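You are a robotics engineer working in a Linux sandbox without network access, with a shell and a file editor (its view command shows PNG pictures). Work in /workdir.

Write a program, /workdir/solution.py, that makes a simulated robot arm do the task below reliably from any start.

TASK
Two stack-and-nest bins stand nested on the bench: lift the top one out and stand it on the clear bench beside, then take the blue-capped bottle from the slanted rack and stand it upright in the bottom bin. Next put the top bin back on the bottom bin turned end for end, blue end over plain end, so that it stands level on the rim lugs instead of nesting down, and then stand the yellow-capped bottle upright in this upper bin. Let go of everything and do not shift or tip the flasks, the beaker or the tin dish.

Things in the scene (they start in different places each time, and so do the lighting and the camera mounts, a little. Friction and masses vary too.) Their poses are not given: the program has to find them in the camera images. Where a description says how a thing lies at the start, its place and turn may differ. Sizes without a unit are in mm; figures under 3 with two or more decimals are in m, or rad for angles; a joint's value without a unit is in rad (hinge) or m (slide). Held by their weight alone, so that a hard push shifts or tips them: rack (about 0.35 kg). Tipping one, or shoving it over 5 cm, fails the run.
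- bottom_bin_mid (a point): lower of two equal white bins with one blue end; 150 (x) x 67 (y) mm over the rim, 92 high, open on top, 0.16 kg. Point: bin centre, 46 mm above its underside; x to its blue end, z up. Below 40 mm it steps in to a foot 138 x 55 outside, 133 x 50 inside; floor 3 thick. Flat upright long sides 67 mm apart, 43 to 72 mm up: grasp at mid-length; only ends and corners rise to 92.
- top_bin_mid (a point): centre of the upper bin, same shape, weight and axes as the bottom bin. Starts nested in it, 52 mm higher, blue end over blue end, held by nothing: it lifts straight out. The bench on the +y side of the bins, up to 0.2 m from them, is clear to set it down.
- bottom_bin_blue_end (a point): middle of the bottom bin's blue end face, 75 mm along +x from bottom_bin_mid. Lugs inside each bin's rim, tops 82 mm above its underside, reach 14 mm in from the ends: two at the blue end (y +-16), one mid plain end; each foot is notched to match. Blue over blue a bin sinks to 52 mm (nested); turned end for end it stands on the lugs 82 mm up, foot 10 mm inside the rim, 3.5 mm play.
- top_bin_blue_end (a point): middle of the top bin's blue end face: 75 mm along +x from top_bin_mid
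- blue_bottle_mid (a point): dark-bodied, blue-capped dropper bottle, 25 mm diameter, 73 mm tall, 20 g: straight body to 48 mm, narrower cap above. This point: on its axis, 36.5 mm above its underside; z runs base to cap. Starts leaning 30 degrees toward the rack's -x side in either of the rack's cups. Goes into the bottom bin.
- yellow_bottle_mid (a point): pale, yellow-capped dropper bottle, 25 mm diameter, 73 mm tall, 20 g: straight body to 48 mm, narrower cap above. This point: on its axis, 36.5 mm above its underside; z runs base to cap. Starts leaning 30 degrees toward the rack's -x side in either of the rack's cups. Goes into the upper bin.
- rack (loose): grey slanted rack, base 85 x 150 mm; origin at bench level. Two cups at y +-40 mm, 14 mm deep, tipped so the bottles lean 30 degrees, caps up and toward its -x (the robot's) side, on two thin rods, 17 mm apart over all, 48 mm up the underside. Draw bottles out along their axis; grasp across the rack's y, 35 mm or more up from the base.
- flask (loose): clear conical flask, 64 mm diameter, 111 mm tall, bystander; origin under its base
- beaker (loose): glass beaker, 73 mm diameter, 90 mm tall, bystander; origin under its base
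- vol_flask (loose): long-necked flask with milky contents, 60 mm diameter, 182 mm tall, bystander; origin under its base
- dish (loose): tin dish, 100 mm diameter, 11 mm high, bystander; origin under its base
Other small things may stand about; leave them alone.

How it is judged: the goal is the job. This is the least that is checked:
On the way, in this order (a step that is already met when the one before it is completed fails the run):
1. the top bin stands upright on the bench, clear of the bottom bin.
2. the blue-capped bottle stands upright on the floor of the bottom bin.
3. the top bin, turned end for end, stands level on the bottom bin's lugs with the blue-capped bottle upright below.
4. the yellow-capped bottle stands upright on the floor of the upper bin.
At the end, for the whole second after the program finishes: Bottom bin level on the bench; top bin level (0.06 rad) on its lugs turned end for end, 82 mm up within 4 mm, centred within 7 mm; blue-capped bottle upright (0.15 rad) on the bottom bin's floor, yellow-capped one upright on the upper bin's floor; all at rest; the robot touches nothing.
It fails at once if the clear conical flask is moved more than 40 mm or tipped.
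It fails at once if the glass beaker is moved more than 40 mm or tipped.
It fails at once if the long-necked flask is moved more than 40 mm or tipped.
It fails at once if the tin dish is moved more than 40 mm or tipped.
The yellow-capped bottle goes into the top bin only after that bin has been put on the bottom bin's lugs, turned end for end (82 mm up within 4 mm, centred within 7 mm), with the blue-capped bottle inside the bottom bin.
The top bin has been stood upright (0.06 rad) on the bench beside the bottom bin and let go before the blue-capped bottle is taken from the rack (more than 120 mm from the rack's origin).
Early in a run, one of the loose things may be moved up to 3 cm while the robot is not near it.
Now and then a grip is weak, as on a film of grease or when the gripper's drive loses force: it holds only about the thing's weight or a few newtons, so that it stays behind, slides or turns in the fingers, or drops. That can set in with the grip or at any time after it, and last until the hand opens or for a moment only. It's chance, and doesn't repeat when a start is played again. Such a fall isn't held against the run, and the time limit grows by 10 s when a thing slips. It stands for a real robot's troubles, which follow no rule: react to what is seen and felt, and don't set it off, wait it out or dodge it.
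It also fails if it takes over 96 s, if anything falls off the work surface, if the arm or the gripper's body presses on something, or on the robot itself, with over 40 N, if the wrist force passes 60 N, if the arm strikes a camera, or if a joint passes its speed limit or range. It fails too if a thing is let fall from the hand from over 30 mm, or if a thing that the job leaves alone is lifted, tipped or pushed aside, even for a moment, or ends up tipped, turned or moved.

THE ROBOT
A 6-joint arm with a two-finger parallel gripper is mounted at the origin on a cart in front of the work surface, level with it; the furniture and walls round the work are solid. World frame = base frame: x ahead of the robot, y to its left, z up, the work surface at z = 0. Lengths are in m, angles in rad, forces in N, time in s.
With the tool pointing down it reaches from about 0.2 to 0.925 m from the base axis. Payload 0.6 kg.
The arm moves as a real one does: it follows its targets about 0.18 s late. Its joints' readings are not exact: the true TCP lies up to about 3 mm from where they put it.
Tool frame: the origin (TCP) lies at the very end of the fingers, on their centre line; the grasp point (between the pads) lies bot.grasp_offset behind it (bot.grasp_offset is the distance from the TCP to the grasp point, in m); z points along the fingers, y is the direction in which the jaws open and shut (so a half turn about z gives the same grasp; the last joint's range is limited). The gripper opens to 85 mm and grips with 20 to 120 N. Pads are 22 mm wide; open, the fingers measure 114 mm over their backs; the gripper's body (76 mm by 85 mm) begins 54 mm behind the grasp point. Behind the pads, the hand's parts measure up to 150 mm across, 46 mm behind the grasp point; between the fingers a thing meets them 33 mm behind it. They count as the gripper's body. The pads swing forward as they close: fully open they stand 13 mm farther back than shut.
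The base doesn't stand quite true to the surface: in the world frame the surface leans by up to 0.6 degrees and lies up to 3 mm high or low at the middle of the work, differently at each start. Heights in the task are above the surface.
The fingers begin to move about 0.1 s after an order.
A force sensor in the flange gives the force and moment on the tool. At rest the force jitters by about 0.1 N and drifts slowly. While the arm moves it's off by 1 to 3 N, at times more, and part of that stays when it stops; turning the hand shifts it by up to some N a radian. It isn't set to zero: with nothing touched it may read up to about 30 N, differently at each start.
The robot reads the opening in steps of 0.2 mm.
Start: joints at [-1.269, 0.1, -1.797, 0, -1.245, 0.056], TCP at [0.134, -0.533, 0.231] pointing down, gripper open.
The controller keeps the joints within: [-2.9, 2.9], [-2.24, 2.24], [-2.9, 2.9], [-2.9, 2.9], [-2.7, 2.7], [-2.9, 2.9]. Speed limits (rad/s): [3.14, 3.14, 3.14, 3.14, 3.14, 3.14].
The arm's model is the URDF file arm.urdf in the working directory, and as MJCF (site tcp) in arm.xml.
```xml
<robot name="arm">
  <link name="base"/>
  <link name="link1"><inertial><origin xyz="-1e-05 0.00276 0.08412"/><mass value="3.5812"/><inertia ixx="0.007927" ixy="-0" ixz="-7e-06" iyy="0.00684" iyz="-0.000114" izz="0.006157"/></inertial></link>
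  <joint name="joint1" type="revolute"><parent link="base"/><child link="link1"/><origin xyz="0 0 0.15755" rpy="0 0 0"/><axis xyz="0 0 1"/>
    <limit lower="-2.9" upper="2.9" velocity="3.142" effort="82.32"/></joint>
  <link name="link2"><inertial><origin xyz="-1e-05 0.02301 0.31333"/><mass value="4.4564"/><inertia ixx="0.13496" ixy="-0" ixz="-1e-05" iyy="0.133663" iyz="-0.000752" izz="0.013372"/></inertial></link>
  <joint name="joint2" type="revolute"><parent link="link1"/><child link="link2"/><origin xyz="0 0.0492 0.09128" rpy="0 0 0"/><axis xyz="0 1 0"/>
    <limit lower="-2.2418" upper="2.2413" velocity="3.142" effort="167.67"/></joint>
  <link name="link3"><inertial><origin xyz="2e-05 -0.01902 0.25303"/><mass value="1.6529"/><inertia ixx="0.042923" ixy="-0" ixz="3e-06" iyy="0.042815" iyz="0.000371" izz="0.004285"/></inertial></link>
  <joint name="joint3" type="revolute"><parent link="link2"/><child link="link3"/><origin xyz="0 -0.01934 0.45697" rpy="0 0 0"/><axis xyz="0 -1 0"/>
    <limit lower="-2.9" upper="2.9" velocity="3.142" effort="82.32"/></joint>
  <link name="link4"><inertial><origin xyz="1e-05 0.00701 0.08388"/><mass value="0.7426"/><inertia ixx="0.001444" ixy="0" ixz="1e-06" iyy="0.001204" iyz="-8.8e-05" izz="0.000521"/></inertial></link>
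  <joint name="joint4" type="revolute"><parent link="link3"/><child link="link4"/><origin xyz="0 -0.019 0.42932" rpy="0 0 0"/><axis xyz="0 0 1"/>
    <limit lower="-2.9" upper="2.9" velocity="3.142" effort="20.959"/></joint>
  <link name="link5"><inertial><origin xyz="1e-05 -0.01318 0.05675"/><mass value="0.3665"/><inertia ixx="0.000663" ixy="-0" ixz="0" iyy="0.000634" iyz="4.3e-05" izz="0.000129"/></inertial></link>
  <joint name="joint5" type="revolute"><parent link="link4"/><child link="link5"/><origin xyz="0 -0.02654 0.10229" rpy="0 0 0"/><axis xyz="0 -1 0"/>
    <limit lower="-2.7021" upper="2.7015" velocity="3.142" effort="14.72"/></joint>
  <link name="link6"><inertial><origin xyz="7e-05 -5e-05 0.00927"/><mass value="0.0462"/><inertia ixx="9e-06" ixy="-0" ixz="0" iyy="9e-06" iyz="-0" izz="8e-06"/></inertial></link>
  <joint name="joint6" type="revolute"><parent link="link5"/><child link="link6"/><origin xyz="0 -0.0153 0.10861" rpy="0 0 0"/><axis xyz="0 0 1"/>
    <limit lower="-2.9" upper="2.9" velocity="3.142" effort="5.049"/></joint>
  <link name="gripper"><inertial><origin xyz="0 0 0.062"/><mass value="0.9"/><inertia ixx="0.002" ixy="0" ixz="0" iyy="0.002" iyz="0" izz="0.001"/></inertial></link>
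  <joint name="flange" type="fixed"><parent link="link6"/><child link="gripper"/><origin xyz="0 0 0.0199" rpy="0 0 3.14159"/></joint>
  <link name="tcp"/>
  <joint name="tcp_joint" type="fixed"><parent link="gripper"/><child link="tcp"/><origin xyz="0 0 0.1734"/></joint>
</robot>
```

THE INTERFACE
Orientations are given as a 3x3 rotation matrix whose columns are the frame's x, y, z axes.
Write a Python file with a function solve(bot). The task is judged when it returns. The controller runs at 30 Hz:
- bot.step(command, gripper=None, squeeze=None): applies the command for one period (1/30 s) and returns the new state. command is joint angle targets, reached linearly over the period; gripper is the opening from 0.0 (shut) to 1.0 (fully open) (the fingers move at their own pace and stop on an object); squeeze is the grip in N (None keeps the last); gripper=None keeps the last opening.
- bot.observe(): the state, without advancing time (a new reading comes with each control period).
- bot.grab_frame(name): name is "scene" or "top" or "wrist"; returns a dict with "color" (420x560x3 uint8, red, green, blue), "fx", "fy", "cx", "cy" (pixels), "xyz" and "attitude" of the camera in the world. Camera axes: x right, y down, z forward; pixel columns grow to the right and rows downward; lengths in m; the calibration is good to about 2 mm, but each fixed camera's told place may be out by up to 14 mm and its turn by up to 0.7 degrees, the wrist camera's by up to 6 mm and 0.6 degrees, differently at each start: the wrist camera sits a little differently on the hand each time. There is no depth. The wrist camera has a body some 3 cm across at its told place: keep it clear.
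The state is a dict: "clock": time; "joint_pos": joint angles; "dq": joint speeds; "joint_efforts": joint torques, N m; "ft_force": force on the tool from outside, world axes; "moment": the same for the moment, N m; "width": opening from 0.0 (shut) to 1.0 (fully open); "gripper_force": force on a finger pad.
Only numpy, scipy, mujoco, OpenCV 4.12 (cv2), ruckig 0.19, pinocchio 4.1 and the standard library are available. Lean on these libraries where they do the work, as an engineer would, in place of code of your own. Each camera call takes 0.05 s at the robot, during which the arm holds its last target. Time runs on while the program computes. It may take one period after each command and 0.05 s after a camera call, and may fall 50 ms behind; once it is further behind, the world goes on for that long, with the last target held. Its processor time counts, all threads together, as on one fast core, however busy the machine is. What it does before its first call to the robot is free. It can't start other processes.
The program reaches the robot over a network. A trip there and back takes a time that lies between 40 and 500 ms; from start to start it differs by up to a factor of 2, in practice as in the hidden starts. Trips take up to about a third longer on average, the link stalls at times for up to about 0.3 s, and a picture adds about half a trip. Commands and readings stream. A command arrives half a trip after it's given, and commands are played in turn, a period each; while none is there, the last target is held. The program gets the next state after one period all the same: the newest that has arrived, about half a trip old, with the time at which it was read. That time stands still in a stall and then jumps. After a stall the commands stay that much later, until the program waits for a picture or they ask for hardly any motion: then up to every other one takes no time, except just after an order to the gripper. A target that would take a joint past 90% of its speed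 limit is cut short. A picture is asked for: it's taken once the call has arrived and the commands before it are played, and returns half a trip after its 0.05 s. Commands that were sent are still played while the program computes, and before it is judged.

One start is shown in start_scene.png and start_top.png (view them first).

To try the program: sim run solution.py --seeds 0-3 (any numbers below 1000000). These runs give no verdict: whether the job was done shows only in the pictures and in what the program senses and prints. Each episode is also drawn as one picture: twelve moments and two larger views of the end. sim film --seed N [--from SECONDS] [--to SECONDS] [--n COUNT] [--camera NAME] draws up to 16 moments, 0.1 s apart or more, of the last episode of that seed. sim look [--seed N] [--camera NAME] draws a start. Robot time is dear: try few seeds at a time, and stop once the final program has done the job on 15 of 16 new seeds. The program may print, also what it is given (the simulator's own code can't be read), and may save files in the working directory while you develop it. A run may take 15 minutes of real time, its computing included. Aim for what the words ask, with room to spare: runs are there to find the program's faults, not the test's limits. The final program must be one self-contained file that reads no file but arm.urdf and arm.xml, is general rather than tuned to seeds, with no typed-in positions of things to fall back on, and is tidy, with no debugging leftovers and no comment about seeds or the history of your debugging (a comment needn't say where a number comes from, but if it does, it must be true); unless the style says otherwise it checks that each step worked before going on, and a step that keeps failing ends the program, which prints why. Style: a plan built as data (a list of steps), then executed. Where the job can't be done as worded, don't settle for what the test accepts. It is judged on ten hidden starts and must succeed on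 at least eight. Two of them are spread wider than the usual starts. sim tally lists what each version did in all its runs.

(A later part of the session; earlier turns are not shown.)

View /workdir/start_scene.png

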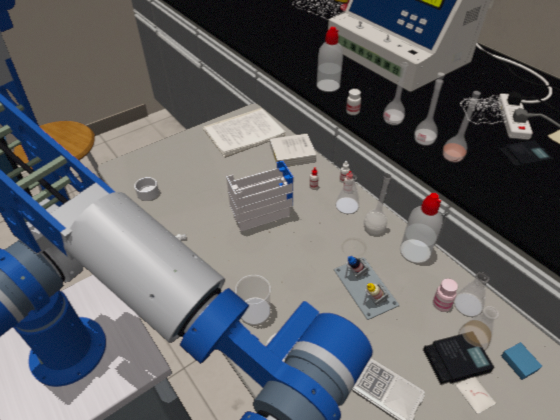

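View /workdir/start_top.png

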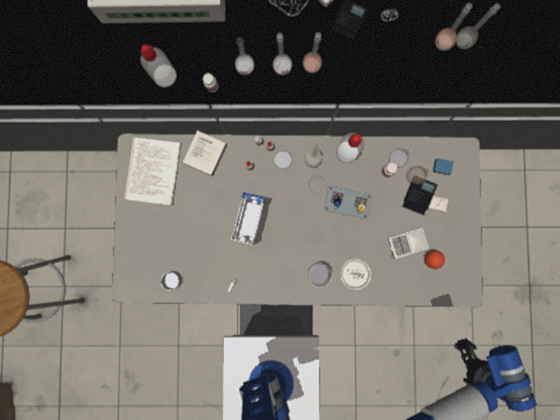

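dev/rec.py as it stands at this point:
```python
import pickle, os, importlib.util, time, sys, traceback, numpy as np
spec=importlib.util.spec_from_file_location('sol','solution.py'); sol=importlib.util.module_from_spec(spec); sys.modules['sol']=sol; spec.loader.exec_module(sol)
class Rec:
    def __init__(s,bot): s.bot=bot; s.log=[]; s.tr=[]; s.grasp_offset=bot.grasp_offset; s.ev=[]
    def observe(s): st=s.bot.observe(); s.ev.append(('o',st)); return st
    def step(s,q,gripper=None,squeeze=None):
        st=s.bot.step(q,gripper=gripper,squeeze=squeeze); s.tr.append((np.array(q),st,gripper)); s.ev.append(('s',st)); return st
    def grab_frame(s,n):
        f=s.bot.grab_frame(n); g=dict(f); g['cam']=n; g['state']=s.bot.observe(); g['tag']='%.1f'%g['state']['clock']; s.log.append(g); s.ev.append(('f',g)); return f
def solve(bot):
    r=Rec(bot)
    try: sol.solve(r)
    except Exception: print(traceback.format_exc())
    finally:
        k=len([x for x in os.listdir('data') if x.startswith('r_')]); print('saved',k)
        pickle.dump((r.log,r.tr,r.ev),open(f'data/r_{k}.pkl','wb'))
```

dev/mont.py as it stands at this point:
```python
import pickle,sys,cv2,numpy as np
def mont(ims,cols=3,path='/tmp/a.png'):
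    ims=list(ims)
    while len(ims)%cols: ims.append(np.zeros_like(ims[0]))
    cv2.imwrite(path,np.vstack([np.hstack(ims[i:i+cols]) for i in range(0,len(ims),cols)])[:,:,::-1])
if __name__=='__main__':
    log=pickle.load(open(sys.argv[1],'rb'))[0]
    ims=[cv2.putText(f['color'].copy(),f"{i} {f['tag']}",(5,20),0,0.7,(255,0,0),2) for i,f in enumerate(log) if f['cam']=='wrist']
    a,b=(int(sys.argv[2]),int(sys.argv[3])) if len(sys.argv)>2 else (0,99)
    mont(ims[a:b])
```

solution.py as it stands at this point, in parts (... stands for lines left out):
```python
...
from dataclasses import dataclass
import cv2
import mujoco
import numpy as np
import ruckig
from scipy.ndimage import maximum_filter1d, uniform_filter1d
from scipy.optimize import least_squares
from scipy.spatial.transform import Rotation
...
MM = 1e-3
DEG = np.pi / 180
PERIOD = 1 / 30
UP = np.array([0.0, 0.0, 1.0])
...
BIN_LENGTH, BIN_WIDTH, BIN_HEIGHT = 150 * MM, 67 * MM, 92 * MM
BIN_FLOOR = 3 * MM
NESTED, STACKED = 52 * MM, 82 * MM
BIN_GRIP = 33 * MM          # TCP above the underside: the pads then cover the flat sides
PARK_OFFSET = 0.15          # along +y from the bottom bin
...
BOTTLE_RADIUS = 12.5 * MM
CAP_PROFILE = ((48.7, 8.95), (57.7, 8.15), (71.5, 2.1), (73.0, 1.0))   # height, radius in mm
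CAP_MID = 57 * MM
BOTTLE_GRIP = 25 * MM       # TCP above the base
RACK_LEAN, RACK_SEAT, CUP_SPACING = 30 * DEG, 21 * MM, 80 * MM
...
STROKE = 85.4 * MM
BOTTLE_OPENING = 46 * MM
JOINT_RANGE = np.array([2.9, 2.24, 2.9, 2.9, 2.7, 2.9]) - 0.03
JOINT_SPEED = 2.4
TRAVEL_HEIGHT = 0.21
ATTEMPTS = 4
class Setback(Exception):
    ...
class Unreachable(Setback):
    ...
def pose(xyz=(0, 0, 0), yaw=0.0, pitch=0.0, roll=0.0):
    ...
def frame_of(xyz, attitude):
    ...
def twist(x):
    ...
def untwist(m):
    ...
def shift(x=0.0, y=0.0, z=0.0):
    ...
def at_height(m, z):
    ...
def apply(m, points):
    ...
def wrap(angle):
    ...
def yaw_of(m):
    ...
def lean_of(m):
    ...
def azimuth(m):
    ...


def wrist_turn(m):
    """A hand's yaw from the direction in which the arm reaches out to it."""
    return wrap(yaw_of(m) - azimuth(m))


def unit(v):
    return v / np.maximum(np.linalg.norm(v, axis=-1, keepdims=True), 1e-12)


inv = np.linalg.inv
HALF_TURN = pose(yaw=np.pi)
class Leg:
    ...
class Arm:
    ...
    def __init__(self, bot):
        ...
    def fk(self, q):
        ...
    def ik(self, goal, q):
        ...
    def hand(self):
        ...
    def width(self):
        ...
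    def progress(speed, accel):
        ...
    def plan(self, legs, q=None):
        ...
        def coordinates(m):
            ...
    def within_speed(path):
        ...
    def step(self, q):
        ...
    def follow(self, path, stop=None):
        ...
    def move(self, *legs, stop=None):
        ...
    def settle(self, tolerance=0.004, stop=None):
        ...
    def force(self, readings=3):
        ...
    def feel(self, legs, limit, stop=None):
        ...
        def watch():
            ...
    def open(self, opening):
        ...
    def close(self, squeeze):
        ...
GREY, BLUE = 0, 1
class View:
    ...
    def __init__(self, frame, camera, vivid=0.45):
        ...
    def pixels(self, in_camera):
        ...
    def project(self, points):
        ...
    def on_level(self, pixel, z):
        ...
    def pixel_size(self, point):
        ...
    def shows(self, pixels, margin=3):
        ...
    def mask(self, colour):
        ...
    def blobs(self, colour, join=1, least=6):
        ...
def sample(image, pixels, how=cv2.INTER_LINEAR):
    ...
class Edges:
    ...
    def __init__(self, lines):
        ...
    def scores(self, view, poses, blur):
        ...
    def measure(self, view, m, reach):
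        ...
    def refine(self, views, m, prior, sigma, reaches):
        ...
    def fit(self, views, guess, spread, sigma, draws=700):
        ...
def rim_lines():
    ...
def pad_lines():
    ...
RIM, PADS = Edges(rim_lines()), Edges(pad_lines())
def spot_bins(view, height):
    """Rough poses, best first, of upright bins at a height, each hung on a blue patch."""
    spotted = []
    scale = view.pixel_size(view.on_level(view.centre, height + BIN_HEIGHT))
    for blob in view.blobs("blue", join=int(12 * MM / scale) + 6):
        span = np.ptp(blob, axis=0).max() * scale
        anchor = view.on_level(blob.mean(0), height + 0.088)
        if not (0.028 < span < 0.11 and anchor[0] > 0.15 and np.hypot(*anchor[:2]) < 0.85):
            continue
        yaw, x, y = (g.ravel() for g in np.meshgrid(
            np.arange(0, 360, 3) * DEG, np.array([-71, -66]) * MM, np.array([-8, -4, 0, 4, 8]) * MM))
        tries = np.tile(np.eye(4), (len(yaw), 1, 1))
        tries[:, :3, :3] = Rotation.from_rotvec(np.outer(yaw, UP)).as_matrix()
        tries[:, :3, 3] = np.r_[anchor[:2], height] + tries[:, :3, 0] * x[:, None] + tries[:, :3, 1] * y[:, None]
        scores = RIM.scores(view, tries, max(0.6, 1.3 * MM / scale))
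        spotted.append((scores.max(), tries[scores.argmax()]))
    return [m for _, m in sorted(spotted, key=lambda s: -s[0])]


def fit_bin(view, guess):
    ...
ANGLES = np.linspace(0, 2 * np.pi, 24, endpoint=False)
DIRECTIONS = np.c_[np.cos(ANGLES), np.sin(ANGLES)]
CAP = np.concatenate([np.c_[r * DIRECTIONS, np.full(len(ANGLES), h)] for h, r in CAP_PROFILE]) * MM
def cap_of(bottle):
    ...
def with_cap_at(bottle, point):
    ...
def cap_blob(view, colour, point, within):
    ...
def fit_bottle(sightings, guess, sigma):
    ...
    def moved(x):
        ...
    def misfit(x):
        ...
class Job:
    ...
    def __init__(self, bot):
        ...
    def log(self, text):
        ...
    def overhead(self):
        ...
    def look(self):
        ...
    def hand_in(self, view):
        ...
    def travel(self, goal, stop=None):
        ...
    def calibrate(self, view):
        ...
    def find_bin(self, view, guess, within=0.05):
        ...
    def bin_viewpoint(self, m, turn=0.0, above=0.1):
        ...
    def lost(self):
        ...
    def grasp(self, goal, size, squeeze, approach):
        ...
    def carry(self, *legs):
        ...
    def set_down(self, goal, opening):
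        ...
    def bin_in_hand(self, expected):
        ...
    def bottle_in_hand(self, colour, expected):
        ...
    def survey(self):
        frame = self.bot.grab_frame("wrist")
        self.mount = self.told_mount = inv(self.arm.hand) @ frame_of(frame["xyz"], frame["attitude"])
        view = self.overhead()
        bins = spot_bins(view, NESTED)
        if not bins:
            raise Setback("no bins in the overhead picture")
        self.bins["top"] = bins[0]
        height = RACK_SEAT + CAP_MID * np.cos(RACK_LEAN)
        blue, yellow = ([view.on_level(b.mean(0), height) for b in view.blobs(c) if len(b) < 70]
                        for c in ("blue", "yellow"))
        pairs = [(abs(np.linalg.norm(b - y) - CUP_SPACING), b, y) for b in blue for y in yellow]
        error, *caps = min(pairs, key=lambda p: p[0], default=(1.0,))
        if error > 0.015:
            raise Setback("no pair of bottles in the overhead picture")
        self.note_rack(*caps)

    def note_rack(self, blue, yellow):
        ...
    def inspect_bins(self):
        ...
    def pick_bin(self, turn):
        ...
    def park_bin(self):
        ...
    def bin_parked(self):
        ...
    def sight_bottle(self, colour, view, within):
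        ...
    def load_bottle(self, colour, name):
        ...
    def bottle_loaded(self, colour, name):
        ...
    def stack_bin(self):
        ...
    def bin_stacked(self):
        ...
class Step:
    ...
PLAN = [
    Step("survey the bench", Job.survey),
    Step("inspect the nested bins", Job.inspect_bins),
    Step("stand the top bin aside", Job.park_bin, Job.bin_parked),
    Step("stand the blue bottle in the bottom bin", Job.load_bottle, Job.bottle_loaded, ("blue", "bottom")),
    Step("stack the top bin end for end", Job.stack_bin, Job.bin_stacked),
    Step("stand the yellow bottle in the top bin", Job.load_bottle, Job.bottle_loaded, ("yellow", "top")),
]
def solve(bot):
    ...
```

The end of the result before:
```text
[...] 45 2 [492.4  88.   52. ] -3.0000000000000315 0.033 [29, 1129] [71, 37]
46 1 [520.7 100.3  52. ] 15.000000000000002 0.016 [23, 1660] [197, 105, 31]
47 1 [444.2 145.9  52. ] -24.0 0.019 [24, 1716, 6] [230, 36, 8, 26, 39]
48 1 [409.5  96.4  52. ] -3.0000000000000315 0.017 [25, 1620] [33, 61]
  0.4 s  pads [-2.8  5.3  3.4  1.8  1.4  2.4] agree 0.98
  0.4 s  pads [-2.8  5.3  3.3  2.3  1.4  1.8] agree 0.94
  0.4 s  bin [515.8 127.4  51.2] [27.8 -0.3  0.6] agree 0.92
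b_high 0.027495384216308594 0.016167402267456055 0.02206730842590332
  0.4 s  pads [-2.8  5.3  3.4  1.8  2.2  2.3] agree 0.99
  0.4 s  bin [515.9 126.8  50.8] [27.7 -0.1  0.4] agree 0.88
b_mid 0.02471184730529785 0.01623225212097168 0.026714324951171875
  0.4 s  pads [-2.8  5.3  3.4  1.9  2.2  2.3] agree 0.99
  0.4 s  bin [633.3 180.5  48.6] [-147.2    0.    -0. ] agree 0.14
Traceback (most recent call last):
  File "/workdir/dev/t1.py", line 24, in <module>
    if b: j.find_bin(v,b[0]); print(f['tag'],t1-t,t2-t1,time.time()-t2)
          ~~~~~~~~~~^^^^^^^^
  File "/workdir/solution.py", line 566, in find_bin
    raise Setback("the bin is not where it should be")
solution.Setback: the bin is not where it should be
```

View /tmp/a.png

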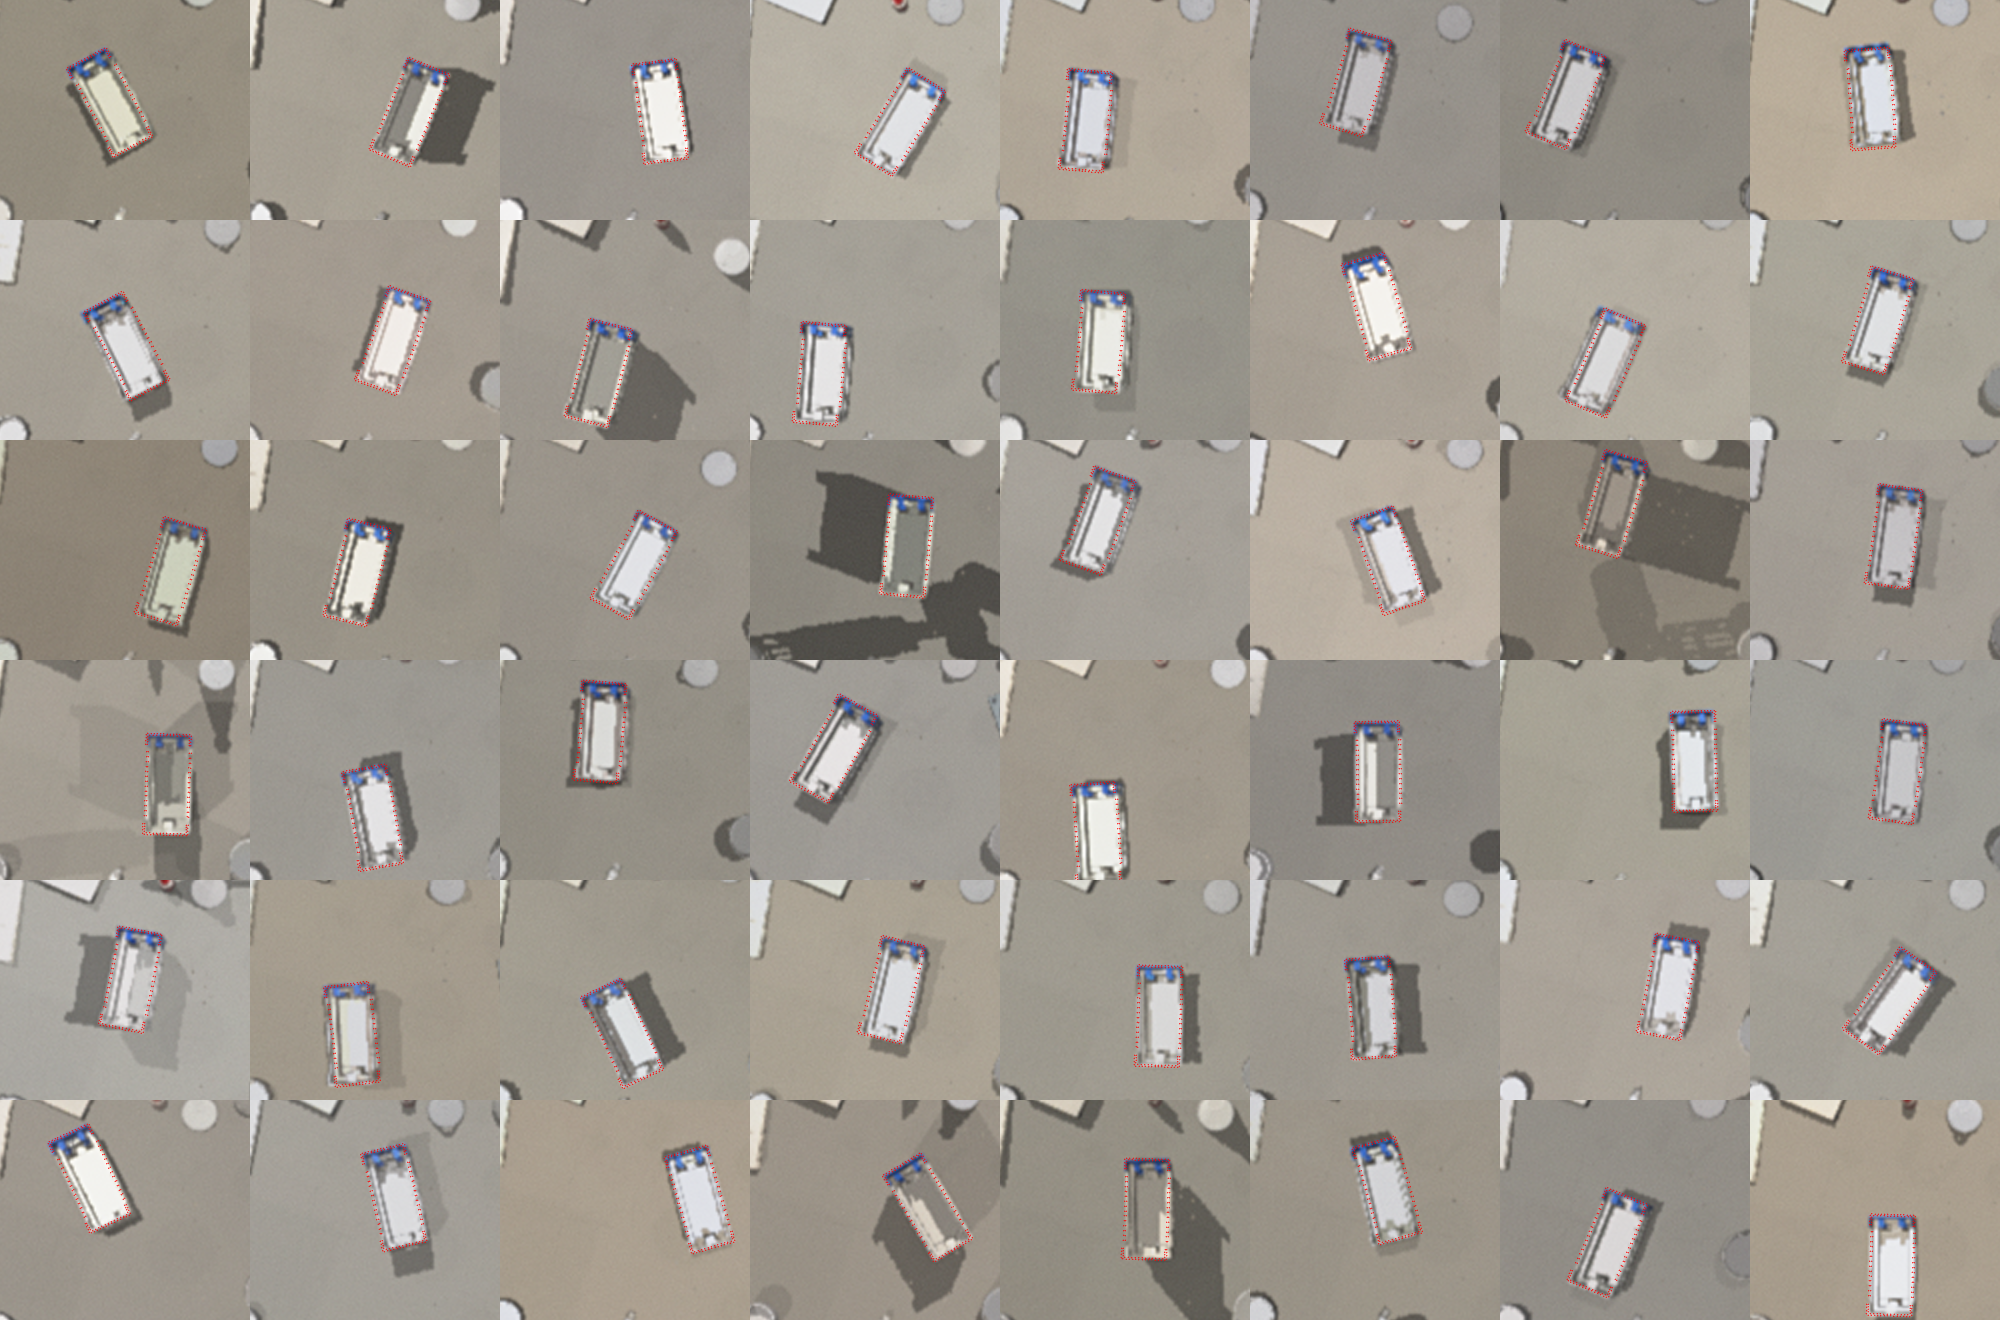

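```bash
cd /workdir; python3 - <<'E'
s=open('solution.py').read()
s=s.replace("for b in blue for y in yellow]","for b in blue for y in yellow\n                 if within_reach(b)]")
s=s.replace("anchor[0] > 0.15 and np.hypot(*anchor[:2]) < 0.85","within_reach(anchor)")
s=s.replace('''def unit(v):''','''def within_reach(point):
    return point[0] > 0.15 and np.hypot(*point[:2]) < 0.85


def unit(v):''')
open('solution.py','w').write(s)
E
sim run dev/rec.py --seeds 1; python3 dev/mont.py data/r_0.pkl
```

```text
seed 1: ran (23.96 s, 0.15 s of it while the program computed)
  peaks (forces smoothed over 0.04 s; joint_speed as a share of its limit): {'wrist_N': 12.99, 'joint_speed': 0.75}
  printed:
      0.0 s  done: survey the bench
      2.2 s  pads [-2.8  5.3  3.4  2.   2.1  2.2] agree 0.99
      2.2 s  bin [515.8 126.9  50.9] [27.7 -0.1  0.5] agree 0.89
      2.2 s  done: inspect the nested bins
      4.8 s  closed 66.7 force 30.3
      8.1 s  bin in hand [-1.4 -0.3 -0.2  0.1 13.1  0.8] agree 0.76
      9.4 s  set down touched True gap -0.5
     10.9 s  bin [515.5 126.3  -2. ] [27.8  0.1  0.2] agree 0.79
     10.9 s  bin [514.7 277.5  -0.5] [-179.9   -0.9   -0.1] agree 0.85
     10.9 s  done: stand the top bin aside
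     14.1 s  bottle [ 584.2 -239.    21.8] [-0.6 -1.4  1.2 -8.6 -5.8  0. ] misfit 0.88
     15.9 s  closed 23.5 force 20.2
     18.4 s  bottle in hand [-0.1 -0.   0.5  0.  10.6 -0. ] misfit 0.71
     20.0 s  set down touched True gap 1.3
     21.3 s  bin [515.1 125.8  -1.6] [27.7  0.2  0.2] agree 0.76
     21.3 s  stand the blue bottle in the bottom bin: the blue cap is not in sight
    saved 0
seed 1 drawn, picture: /workdir/pics/film_4_1.png
1 run
```

View /tmp/a.png

View /workdir/pics/film_4_1.png

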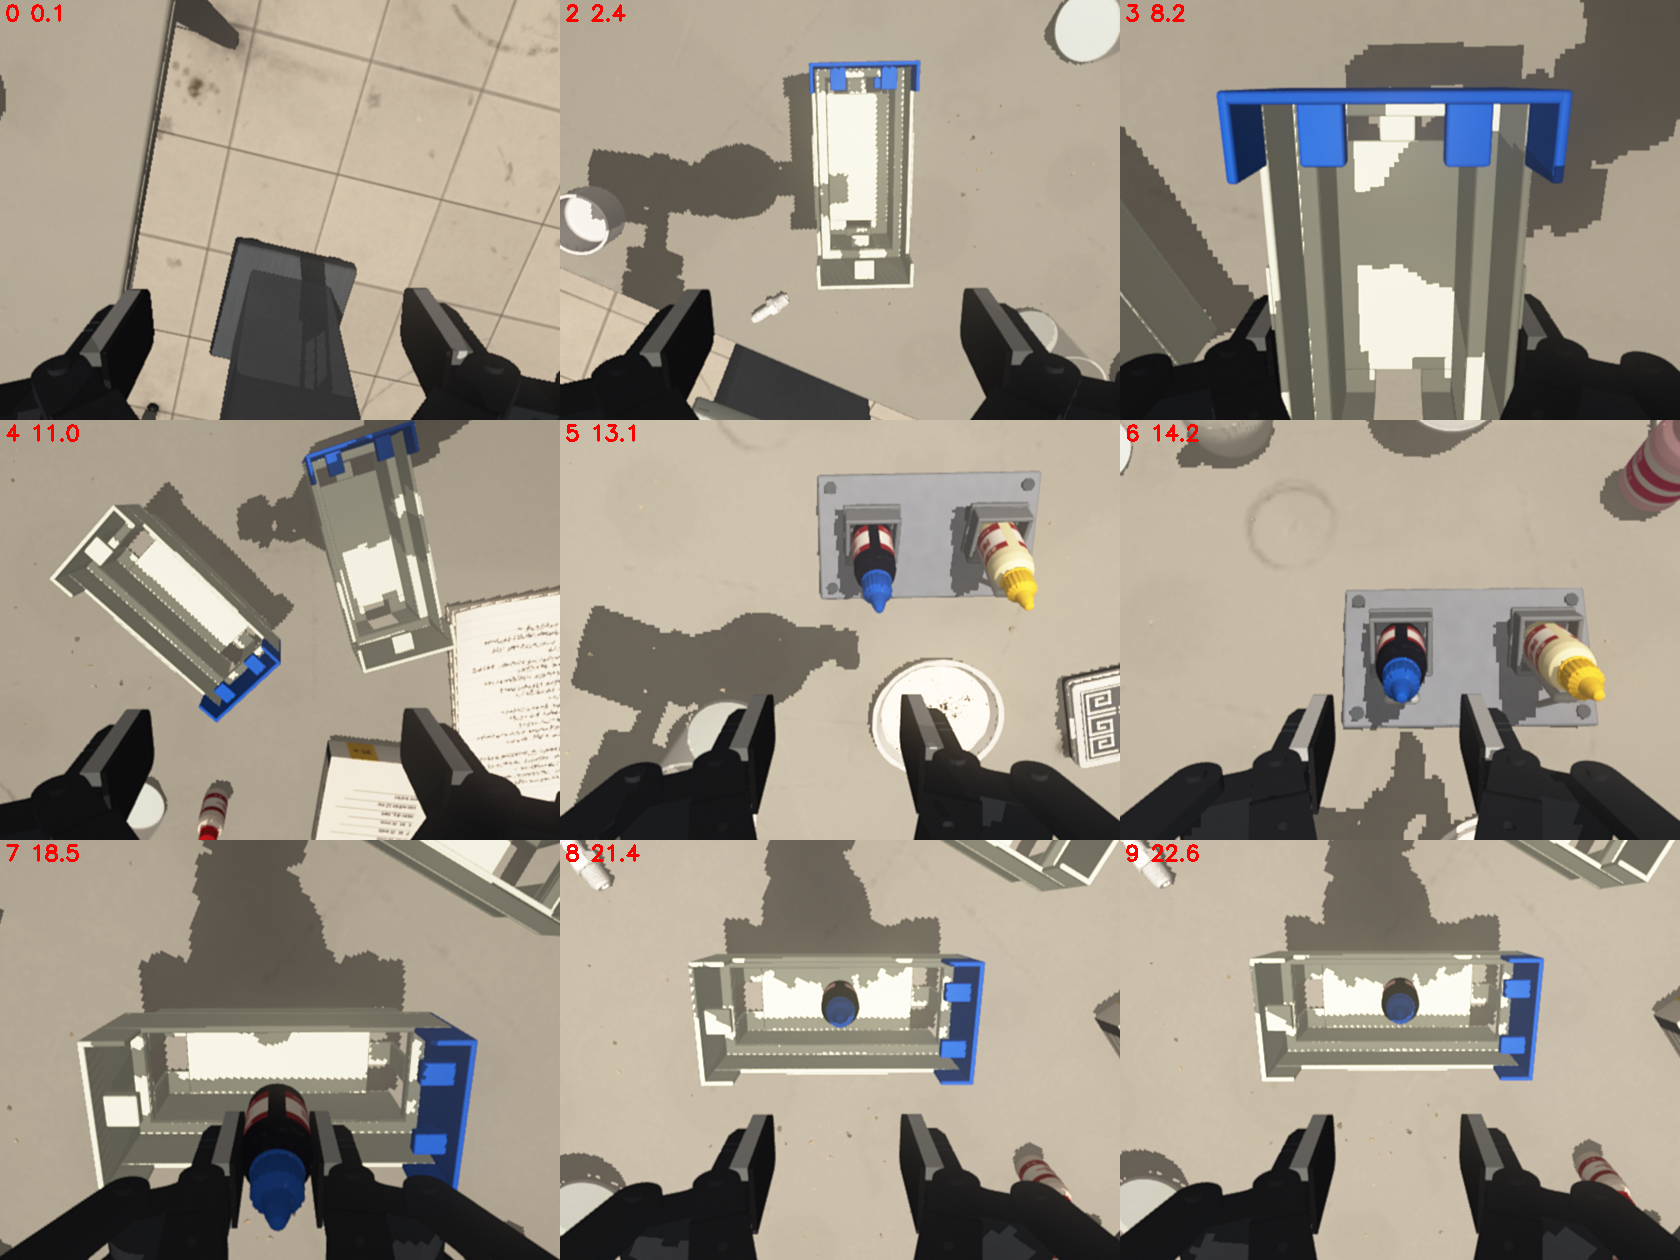

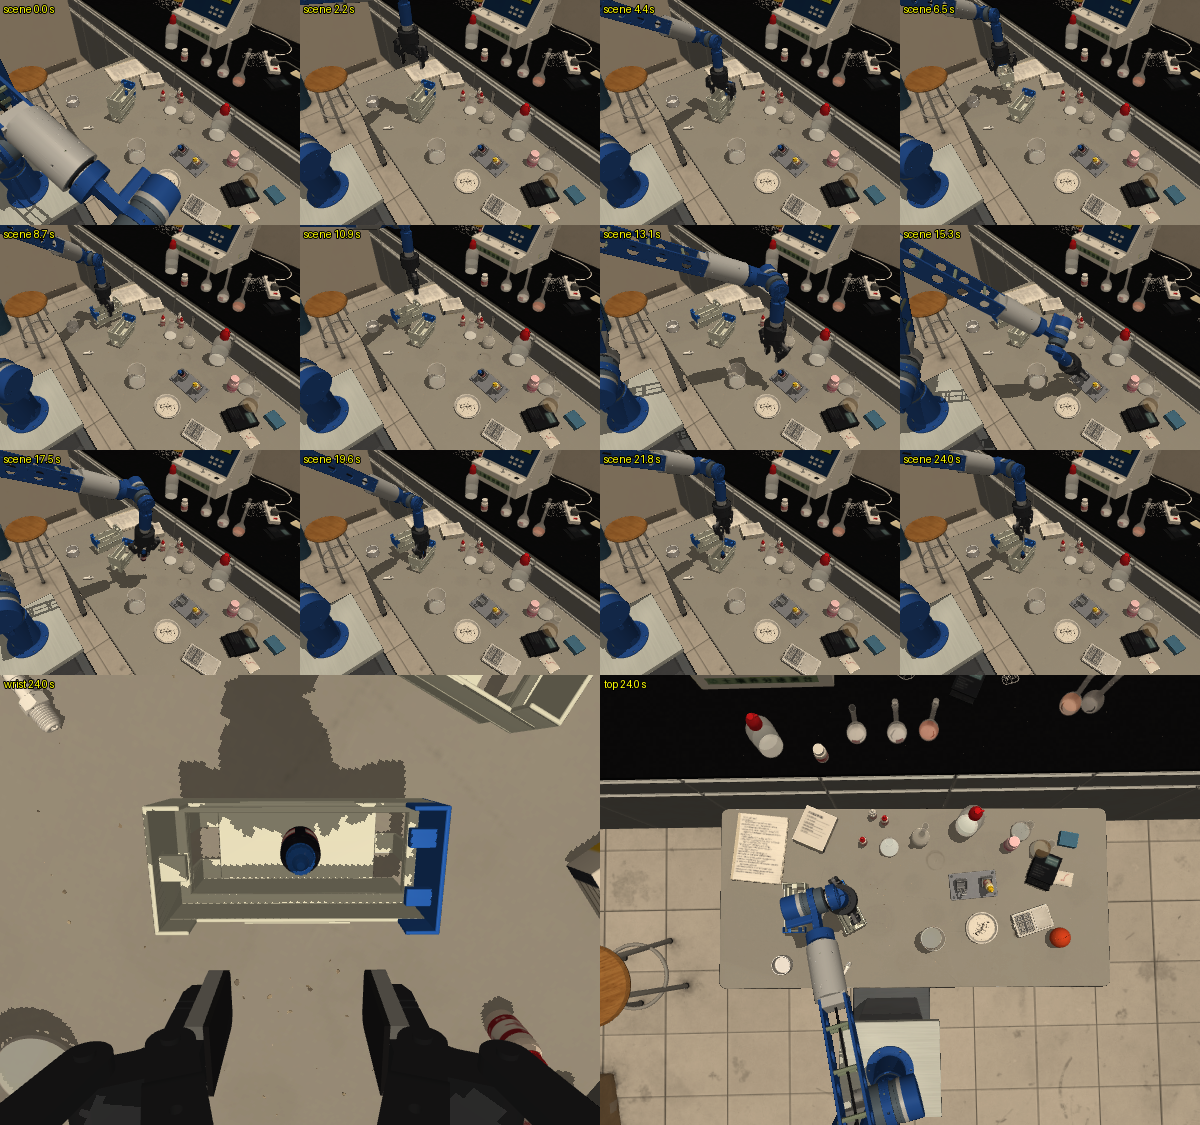

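```bash
cd /workdir; cat > dev/tr.py <<'E'
import sys,pickle; sys.path[:0]=['.','dev']
from solution import *
np.set_printoptions(precision=1,suppress=True,linewidth=160)
log,tr,ev=pickle.load(open(f'data/r_{sys.argv[1]}.pkl','rb'))
class B:
    def observe(s): return tr[0][1]
a=Arm(B()); t0,t1=map(float,sys.argv[2:4]); k=int(sys.argv[4]) if len(sys.argv)>4 else 1
for c,s,g in tr[::k]:
    if t0<=s['clock']<=t1: print('%.2f'%s['clock'],a.fk(c)[:3,3]*1e3,a.fk(s['joint_pos'])[:3,3]*1e3,s['ft_force'],'w %.1f f %.1f'%(s['width']*85.4,s['gripper_force']),round(g,2))
E
python3 dev/tr.py 0 8.5 9.9; echo; python3 dev/tr.py 0 19.3 20.5;  echo; python3 dev/tr.py 0 4.2 5.6; python3 -c "
import pickle,numpy as np
log=pickle.load(open('data/r_0.pkl','rb'))[0]
im=log[8]['color']
for v in range(140,192,3): print(v,im[v,280],im[v,270])
print(log[7]['color'][[290,330,350,380],278], log[7]['color'][200:400:20,100])
"
```

```text
8.51 [515.1 277.1  48.1] [515.6 277.4  53. ] [ -4.1 -11.6  -7. ] w 66.7 f 29.7 0.0
8.54 [515.  277.1  45.8] [515.6 277.4  52.9] [ -4.2 -11.2  -7.2] w 66.7 f 29.7 0.0
8.58 [514.9 277.   43.3] [515.6 277.3  52.6] [ -4.2 -11.3  -7.1] w 66.7 f 29.7 0.0
8.61 [514.7 277.   40.9] [515.6 277.3  52.3] [ -4.1 -11.   -6.9] w 66.7 f 29.7 0.0
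8.64 [514.6 277.   38.8] [515.6 277.2  51.7] [ -4.4 -11.4  -6.8] w 66.7 f 29.7 0.0
8.68 [514.5 276.9  37.2] [515.7 277.2  50.7] [ -4.1 -11.7  -7. ] w 66.7 f 29.7 0.0
8.72 [514.5 276.9  36.2] [515.7 277.1  48.9] [ -4.  -11.3  -7.2] w 66.7 f 29.7 0.0
8.75 [514.4 276.9  35.6] [515.5 277.1  47.1] [ -3.5 -11.2  -6.8] w 66.7 f 29.7 0.0
8.78 [514.4 276.9  35.2] [515.3 277.1  45.1] [ -3.6 -11.   -7.3] w 66.7 f 29.7 0.0
8.81 [514.4 276.9  34.8] [515.1 277.   43.5] [ -3.5 -11.4  -7. ] w 66.7 f 29.7 0.0
8.84 [514.4 276.9  34.5] [514.9 276.9  41.5] [ -3.5 -11.9  -6.9] w 66.7 f 29.7 0.0
8.88 [514.4 276.9  34.2] [514.6 276.8  39.7] [ -3.9 -11.6  -7.3] w 66.7 f 29.7 0.0
8.91 [514.4 276.9  33.8] [514.4 276.7  38.2] [ -4.3 -11.8  -8.1] w 66.7 f 29.7 0.0
8.94 [514.4 276.9  33.5] [514.3 276.6  37. ] [ -4.1 -11.5  -7.8] w 66.7 f 29.7 0.0
8.98 [514.4 276.9  33.2] [514.3 276.6  35.9] [ -3.9 -11.1  -7.7] w 66.7 f 29.7 0.0
9.02 [514.4 276.9  32.8] [514.3 276.6  35.4] [ -3.6 -11.7  -7.8] w 66.7 f 29.7 0.0
9.05 [514.4 276.9  32.5] [514.4 276.7  34.9] [ -3.3 -11.4  -7.4] w 66.7 f 29.7 0.0
9.08 [514.4 276.9  32.2] [514.4 276.7  34.6] [ -3.4 -11.7  -7.4] w 66.7 f 29.7 0.0
9.11 [514.4 276.9  31.8] [514.5 276.8  34.3] [ -3.6 -12.1  -7.2] w 66.7 f 29.7 0.0
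9.15 [514.4 276.9  31.5] [514.5 276.9  34. ] [ -3.4 -11.7  -6.7] w 66.7 f 29.7 0.0
9.18 [514.4 276.9  31.2] [514.5 276.9  33.7] [ -3.3 -11.7  -6.9] w 66.7 f 29.7 0.0
9.21 [514.4 276.9  30.8] [514.6 276.9  33.4] [ -3.8 -11.6  -6.7] w 66.7 f 29.7 0.0
9.24 [514.4 276.9  30.5] [514.6 276.9  33.1] [ -3.7 -11.2  -7.1] w 66.7 f 29.7 0.0
9.28 [514.4 276.9  30.2] [514.6 276.9  32.7] [ -3.7 -10.9  -7.2] w 66.7 f 29.7 0.0
9.32 [514.4 276.9  30.1] [514.5 276.9  32.3] [ -4.  -10.9  -6.8] w 66.7 f 29.7 0.0
9.34 [514.4 276.9  30.1] [514.6 277.   32.2] [ -5.1 -11.7  -3.2] w 66.7 f 30.1 0.0
9.38 [514.4 276.9  30.1] [514.7 277.   32.1] [ -5.5 -12.7   0.2] w 66.7 f 30.4 0.0
9.41 [514.7 277.   32.1] [514.8 277.1  32.1] [ -5.6 -12.    1.6] w 66.7 f 30.5 0.0
9.44 [514.7 277.   32.1] [514.9 277.1  32.1] [ -6.  -12.3   2.3] w 66.7 f 30.8 1.0
9.47 [514.7 277.   32.1] [514.9 277.1  32.1] [ -5.7 -12.5   2.8] w 66.7 f 30.8 1.0
9.51 [514.7 277.   32.1] [515.  277.2  32.1] [ -5.5 -12.3   2. ] w 66.7 f 30.7 1.0
9.54 [514.7 277.   32.1] [515.  277.2  32.1] [ -5.2 -12.    1. ] w 66.7 f 30.6 1.0
9.57 [514.7 277.   32.1] [515.  277.2  32.1] [ -5.2 -12.1   0.9] w 66.7 f 30.6 1.0
9.61 [514.7 277.   32.1] [514.9 277.2  31.9] [ -3.9 -11.3  -5.9] w 69.0 f 0.0 1.0
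9.64 [514.7 277.   32.1] [515.  277.2  32. ] [ -3.4 -11.4  -5.1] w 73.6 f 0.0 1.0
9.68 [514.7 277.   32.1] [514.9 277.2  31.9] [ -3.8 -11.5  -5.6] w 79.1 f 0.0 1.0
9.72 [514.7 277.   32.1] [515.  277.2  31.9] [ -3.4 -11.4  -5.1] w 83.5 f 0.0 1.0
9.74 [514.7 277.   32.3] [514.9 277.2  31.9] [ -3.7 -11.5  -4.7] w 85.1 f 0.0 1.0
9.78 [514.7 277.   33.1] [514.9 277.1  31.9] [ -3.7 -11.6  -5.3] w 85.3 f 0.0 1.0
9.81 [514.7 277.   35.5] [514.8 277.1  31.9] [ -4.  -11.6  -5.2] w 85.3 f 0.0 1.0
9.84 [514.7 277.   39.9] [514.8 277.1  31.9] [ -4.  -11.4  -5.1] w 85.3 f 0.0 1.0
9.88 [514.7 277.   46.6] [514.7 277.   31.9] [ -4.  -11.3  -5.3] w 85.3 f 0.0 1.0

19.32 [515.6 126.7  36.3] [515.4 126.6  61.9] [-3.2 -8.3 -5.8] w 23.5 f 20.1 0.0
19.35 [515.6 126.7  33.6] [515.5 126.6  59.1] [-3.1 -7.3 -6.1] w 23.5 f 20.1 0.0
19.38 [515.6 126.7  31.6] [515.5 126.6  55.3] [-2.9 -7.7 -5.8] w 23.5 f 20.1 0.0
19.42 [515.6 126.7  30.3] [515.6 126.6  51.5] [-3.3 -7.3 -5.8] w 23.5 f 20.1 0.0
19.46 [515.6 126.7  29.6] [515.6 126.6  46.8] [-2.6 -7.8 -5.6] w 23.5 f 20.1 0.0
19.48 [515.6 126.7  29.2] [515.6 126.6  44.2] [-3.3 -8.1 -6.1] w 23.5 f 20.1 0.0
19.52 [515.6 126.7  28.8] [515.5 126.6  40.8] [-3.2 -7.3 -6.1] w 23.5 f 20.1 0.0
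19.55 [515.6 126.7  28.5] [515.4 126.5  37.9] [-2.9 -7.3 -6.2] w 23.5 f 20.1 0.0
19.58 [515.6 126.7  28.2] [515.3 126.5  35.4] [-3.2 -7.8 -6.2] w 23.5 f 20.1 0.0
19.62 [515.6 126.7  27.8] [515.2 126.5  33.1] [-3.6 -7.5 -6.1] w 23.5 f 20.1 0.0
19.66 [515.6 126.7  27.5] [515.2 126.5  31.7] [-3.9 -7.5 -5.7] w 23.5 f 20.1 0.0
19.68 [515.6 126.7  27.2] [515.3 126.5  31. ] [-4.2 -7.9 -6. ] w 23.5 f 20.1 0.0
19.73 [515.6 126.7  26.8] [515.4 126.5  30.1] [-3.6 -7.3 -6.3] w 23.5 f 20.1 0.0
19.75 [515.6 126.7  26.5] [515.5 126.6  29.7] [-3.5 -8.  -6.1] w 23.5 f 20.1 0.0
19.78 [515.6 126.7  26.2] [515.7 126.6  29.2] [-3.2 -8.1 -5.7] w 23.5 f 20.1 0.0
19.82 [515.6 126.7  25.8] [515.8 126.7  28.8] [-3.2 -7.8 -5.8] w 23.5 f 20.1 0.0
19.85 [515.6 126.7  25.5] [515.8 126.7  28.5] [-3.2 -7.8 -5.9] w 23.5 f 20.1 0.0
19.88 [515.6 126.7  25.2] [515.9 126.8  28.1] [-3.1 -7.8 -6. ] w 23.5 f 20.1 0.0
19.92 [515.6 126.7  24.8] [515.9 126.8  27.8] [-3.1 -7.7 -5.5] w 23.5 f 20.1 0.0
19.96 [515.6 126.7  24.5] [516.1 126.8  27.6] [-3.9 -8.3  1.8] w 23.5 f 20.7 0.0
19.98 [515.6 126.7  24.2] [516.1 126.8  27.6] [-4.5 -8.8  3.8] w 23.5 f 20.9 0.0
20.02 [516.1 126.8  27.6] [516.2 126.8  27.5] [-4.7 -8.8  4.4] w 23.5 f 20.9 0.0
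20.05 [516.1 126.8  27.6] [516.3 126.9  27.5] [-5.5 -8.8  6. ] w 23.5 f 21.1 0.54
20.08 [516.1 126.8  27.6] [516.5 126.9  27.5] [-6.  -8.8  7.7] w 23.5 f 21.2 0.54
20.12 [516.1 126.8  27.6] [516.6 127.   27.5] [-5.8 -8.3  7.4] w 23.5 f 21.2 0.54
20.16 [516.1 126.8  27.6] [516.7 127.   27.5] [-5.5 -8.   4.9] w 23.5 f 21.0 0.54
20.19 [516.1 126.8  27.6] [516.7 127.   27.5] [-5.3 -8.1  3.7] w 23.5 f 20.9 0.54
20.22 [516.1 126.8  27.6] [516.6 127.   27.3] [-3.7 -7.  -6.1] w 26.0 f 0.0 0.54
20.25 [516.1 126.8  27.6] [516.5 127.   27.3] [-3.  -7.6 -5.5] w 30.6 f 0.0 0.54
20.28 [516.1 126.8  27.6] [516.4 126.9  27.2] [-3.7 -7.8 -6.1] w 35.7 f 0.0 0.54
20.32 [516.1 126.8  27.6] [516.3 126.9  27.2] [-3.4 -7.5 -6.1] w 40.5 f 0.0 0.54
20.35 [516.1 126.8  27.6] [516.2 126.9  27.2] [-3.2 -7.6 -6. ] w 45.1 f 0.0 0.54
20.39 [516.1 126.8  27.7] [516.1 126.8  27.2] [-3.  -7.5 -5.8] w 46.0 f 0.0 0.54
20.42 [516.1 126.8  28.5] [516.1 126.8  27.2] [-2.8 -7.2 -6.1] w 46.0 f 0.0 0.54
20.45 [516.1 126.8  30.9] [516.  126.8  27.2] [-2.9 -7.4 -6.3] w 46.0 f 0.0 0.54
20.49 [516.1 126.8  35.3] [516.  126.8  27.2] [-3.  -7.4 -5.9] w 46.0 f 0.0 0.54

4.22 [515.8 126.7  83.9] [515.3 126.3  85.2] [ 2.  -7.4 -6.1] w 85.3 f 0.0 1.0
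4.25 [515.8 126.7  83.9] [515.4 126.3  84.8] [ 2.1 -7.2 -6.1] w 85.3 f 0.0 1.0
4.28 [515.8 126.7  83.9] [515.7 126.4  84.6] [ 2.  -6.7 -6. ] w 85.3 f 0.0 1.0
4.33 [515.8 126.7  83.9] [515.9 126.5  84.5] [ 1.9 -6.8 -5.7] w 85.3 f 0.0 1.0
4.35 [515.8 126.7  83.9] [516.  126.5  84.5] [ 1.5 -6.4 -5.5] w 85.3 f 0.0 0.0
4.38 [515.8 126.7  83.9] [516.1 126.5  84.4] [ 2.  -6.5 -5.8] w 85.3 f 0.0 0.0
4.42 [515.8 126.7  83.9] [516.1 126.5  84.4] [ 1.8 -7.1 -5.7] w 85.3 f 0.0 0.0
4.45 [515.8 126.7  83.9] [516.2 126.5  84.4] [ 1.6 -7.  -5.9] w 85.3 f 0.0 0.0
4.49 [515.8 126.7  83.9] [516.1 126.5  84.4] [ 1.8 -6.7 -6. ] w 85.3 f 0.0 0.0
4.52 [515.8 126.7  83.9] [516.1 126.5  84.4] [ 2.  -6.9 -6.1] w 83.0 f 0.0 0.0
4.55 [515.8 126.7  83.9] [516.1 126.5  84.3] [ 1.8 -6.8 -5.9] w 78.7 f 0.0 0.0
4.58 [515.8 126.7  83.9] [516.1 126.5  84.3] [ 1.9 -6.8 -5.7] w 74.3 f 0.0 0.0
4.62 [515.8 126.7  83.9] [516.1 126.5  84.2] [ 1.8 -7.  -5.9] w 69.7 f 0.0 0.0
4.65 [515.8 126.7  83.9] [516.3 126.6  84.4] [ 5.4 -6.4 -4.8] w 66.7 f 29.7 0.0
4.68 [515.8 126.7  83.9] [516.3 126.6  84.4] [ 3.  -6.2 -3.1] w 66.7 f 30.1 0.0
4.72 [515.8 126.7  83.9] [516.4 126.6  84.4] [ 2.  -6.7 -2.3] w 66.7 f 30.2 0.0
4.75 [515.8 126.7  83.9] [516.4 126.6  84.4] [ 2.2 -6.4 -2.6] w 66.7 f 30.3 0.0
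4.78 [515.8 126.7  83.9] [516.4 126.6  84.4] [ 2.1 -6.4 -2.8] w 66.7 f 30.2 0.0
4.82 [515.8 126.7  84.4] [516.4 126.6  84.4] [ 2.1 -6.3 -2.7] w 66.7 f 30.2 0.0
4.86 [515.8 126.7  85.5] [516.4 126.6  84.4] [ 2.  -6.6 -2.6] w 66.7 f 30.2 0.0
4.88 [515.8 126.7  87.8] [516.4 126.6  84.4] [ 1.9 -6.7 -2.9] w 66.7 f 30.2 0.0
4.92 [515.8 126.7  91.1] [516.4 126.6  84.4] [ 2.3 -6.7 -2.8] w 66.7 f 30.2 0.0
4.96 [515.8 126.7  95.5] [516.4 126.6  84.4] [ 1.8 -6.7 -2.6] w 66.7 f 30.2 0.0
4.98 [515.8 126.7 100.9] [516.3 126.6  84.4] [ 2.8 -6.9 -3.4] w 66.7 f 30.3 0.0
5.03 [515.8 126.7 106.8] [515.9 126.5  84.4] [ 2.5 -6.6 -7.3] w 66.7 f 29.9 0.0
5.05 [515.8 126.7 112.9] [515.3 126.3  84.7] [ 1.9 -6.7 -8. ] w 66.7 f 29.8 0.0
5.08 [515.8 126.7 118.8] [514.3 126.   85.7] [ 1.7 -6.2 -8.6] w 66.7 f 29.8 0.0
5.12 [515.8 126.7 124.2] [513.6 125.8  87.7] [ 2.3 -6.8 -8.6] w 66.7 f 29.8 0.0
5.15 [515.8 126.7 128.6] [513.3 125.8  90.8] [ 2.  -7.1 -8.6] w 66.7 f 29.8 0.0
5.18 [515.8 126.7 132. ] [513.4 125.8  95. ] [ 2.  -6.9 -8.2] w 66.7 f 29.8 0.0
5.22 [515.8 126.7 134.2] [513.8 126.  100. ] [ 2.2 -6.3 -8.7] w 66.7 f 29.8 0.0
5.25 [515.8 127.3 135.4] [514.4 126.2 105.6] [ 2.  -6.5 -9.2] w 66.7 f 29.8 0.0
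5.28 [515.8 128.7 135.8] [514.9 126.4 111.3] [ 1.8 -7.2 -8.5] w 66.7 f 29.8 0.0
5.33 [515.8 131.3 135.9] [515.6 126.7 118.1] [ 1.6 -7.1 -7.1] w 66.7 f 29.8 0.0
5.35 [515.8 135.3 135.9] [516.  126.9 121.7] [ 2.2 -8.  -7.3] w 66.7 f 29.8 0.0
5.38 [515.8 140.7 135.9] [516.4 127.1 125.9] [ 2.1 -7.4 -7.6] w 66.7 f 29.8 0.0
5.42 [515.7 147.3 135.9] [516.6 127.5 129.2] [ 2.6 -7.6 -7.7] w 66.7 f 29.8 0.0
5.45 [515.8 155.3 135.9] [516.6 128.2 131.6] [ 2.3 -7.9 -7.4] w 66.7 f 29.8 0.0
5.49 [515.7 164.7 135.9] [516.5 129.9 133.5] [ 2.6 -7.8 -7.7] w 66.7 f 29.8 0.0
5.52 [515.7 175.3 135.9] [516.4 131.5 134.2] [ 2.7 -8.  -7.1] w 66.7 f 29.8 0.0
5.55 [515.6 186.9 135.9] [516.2 134.5 134.9] [ 2.7 -8.4 -7.2] w 66.7 f 29.8 0.0
5.58 [515.6 199.1 135.9] [516.  138.6 135.4] [ 2.1 -8.4 -7.6] w 66.7 f 29.8 0.0
140 [120 118  99] [177 173 151]
143 [69 67 54] [115 105  88]
146 [71 68 55] [146 127 111]
149 [73 69 57] [83 68 56]
152 [72 68 55] [70 68 53]
155 [71 70 60] [72 70 56]
158 [ 73  84 110] [70 67 54]
161 [ 74  86 118] [ 73  85 114]
164 [ 73  87 123] [ 73  82 105]
167 [ 72  85 119] [ 71  86 121]
170 [ 70  82 110] [ 70  84 118]
173 [ 70  83 115] [ 69  83 116]
176 [ 68  85 126] [ 67  80 115]
179 [ 67  84 126] [ 66  80 112]
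182 [ 66  80 115] [ 70  92 149]
185 [ 72 108 190] [171 168 145]
188 [150 151 146] [171 167 144]
191 [139 137 118] [135 132 114]
[[ 14  14  15]
 [ 16  42  89]
 [ 15  40  85]
 [ 18  50 107]] [[113 111  96]
 [ 98  95  83]
 [ 98  96  84]
 [ 98  95  83]
 [ 94  92  80]
 [ 99  95  84]
 [143 140 120]
 [246 244 230]
 [ 17  17  19]
 [ 16  16  18]]
```

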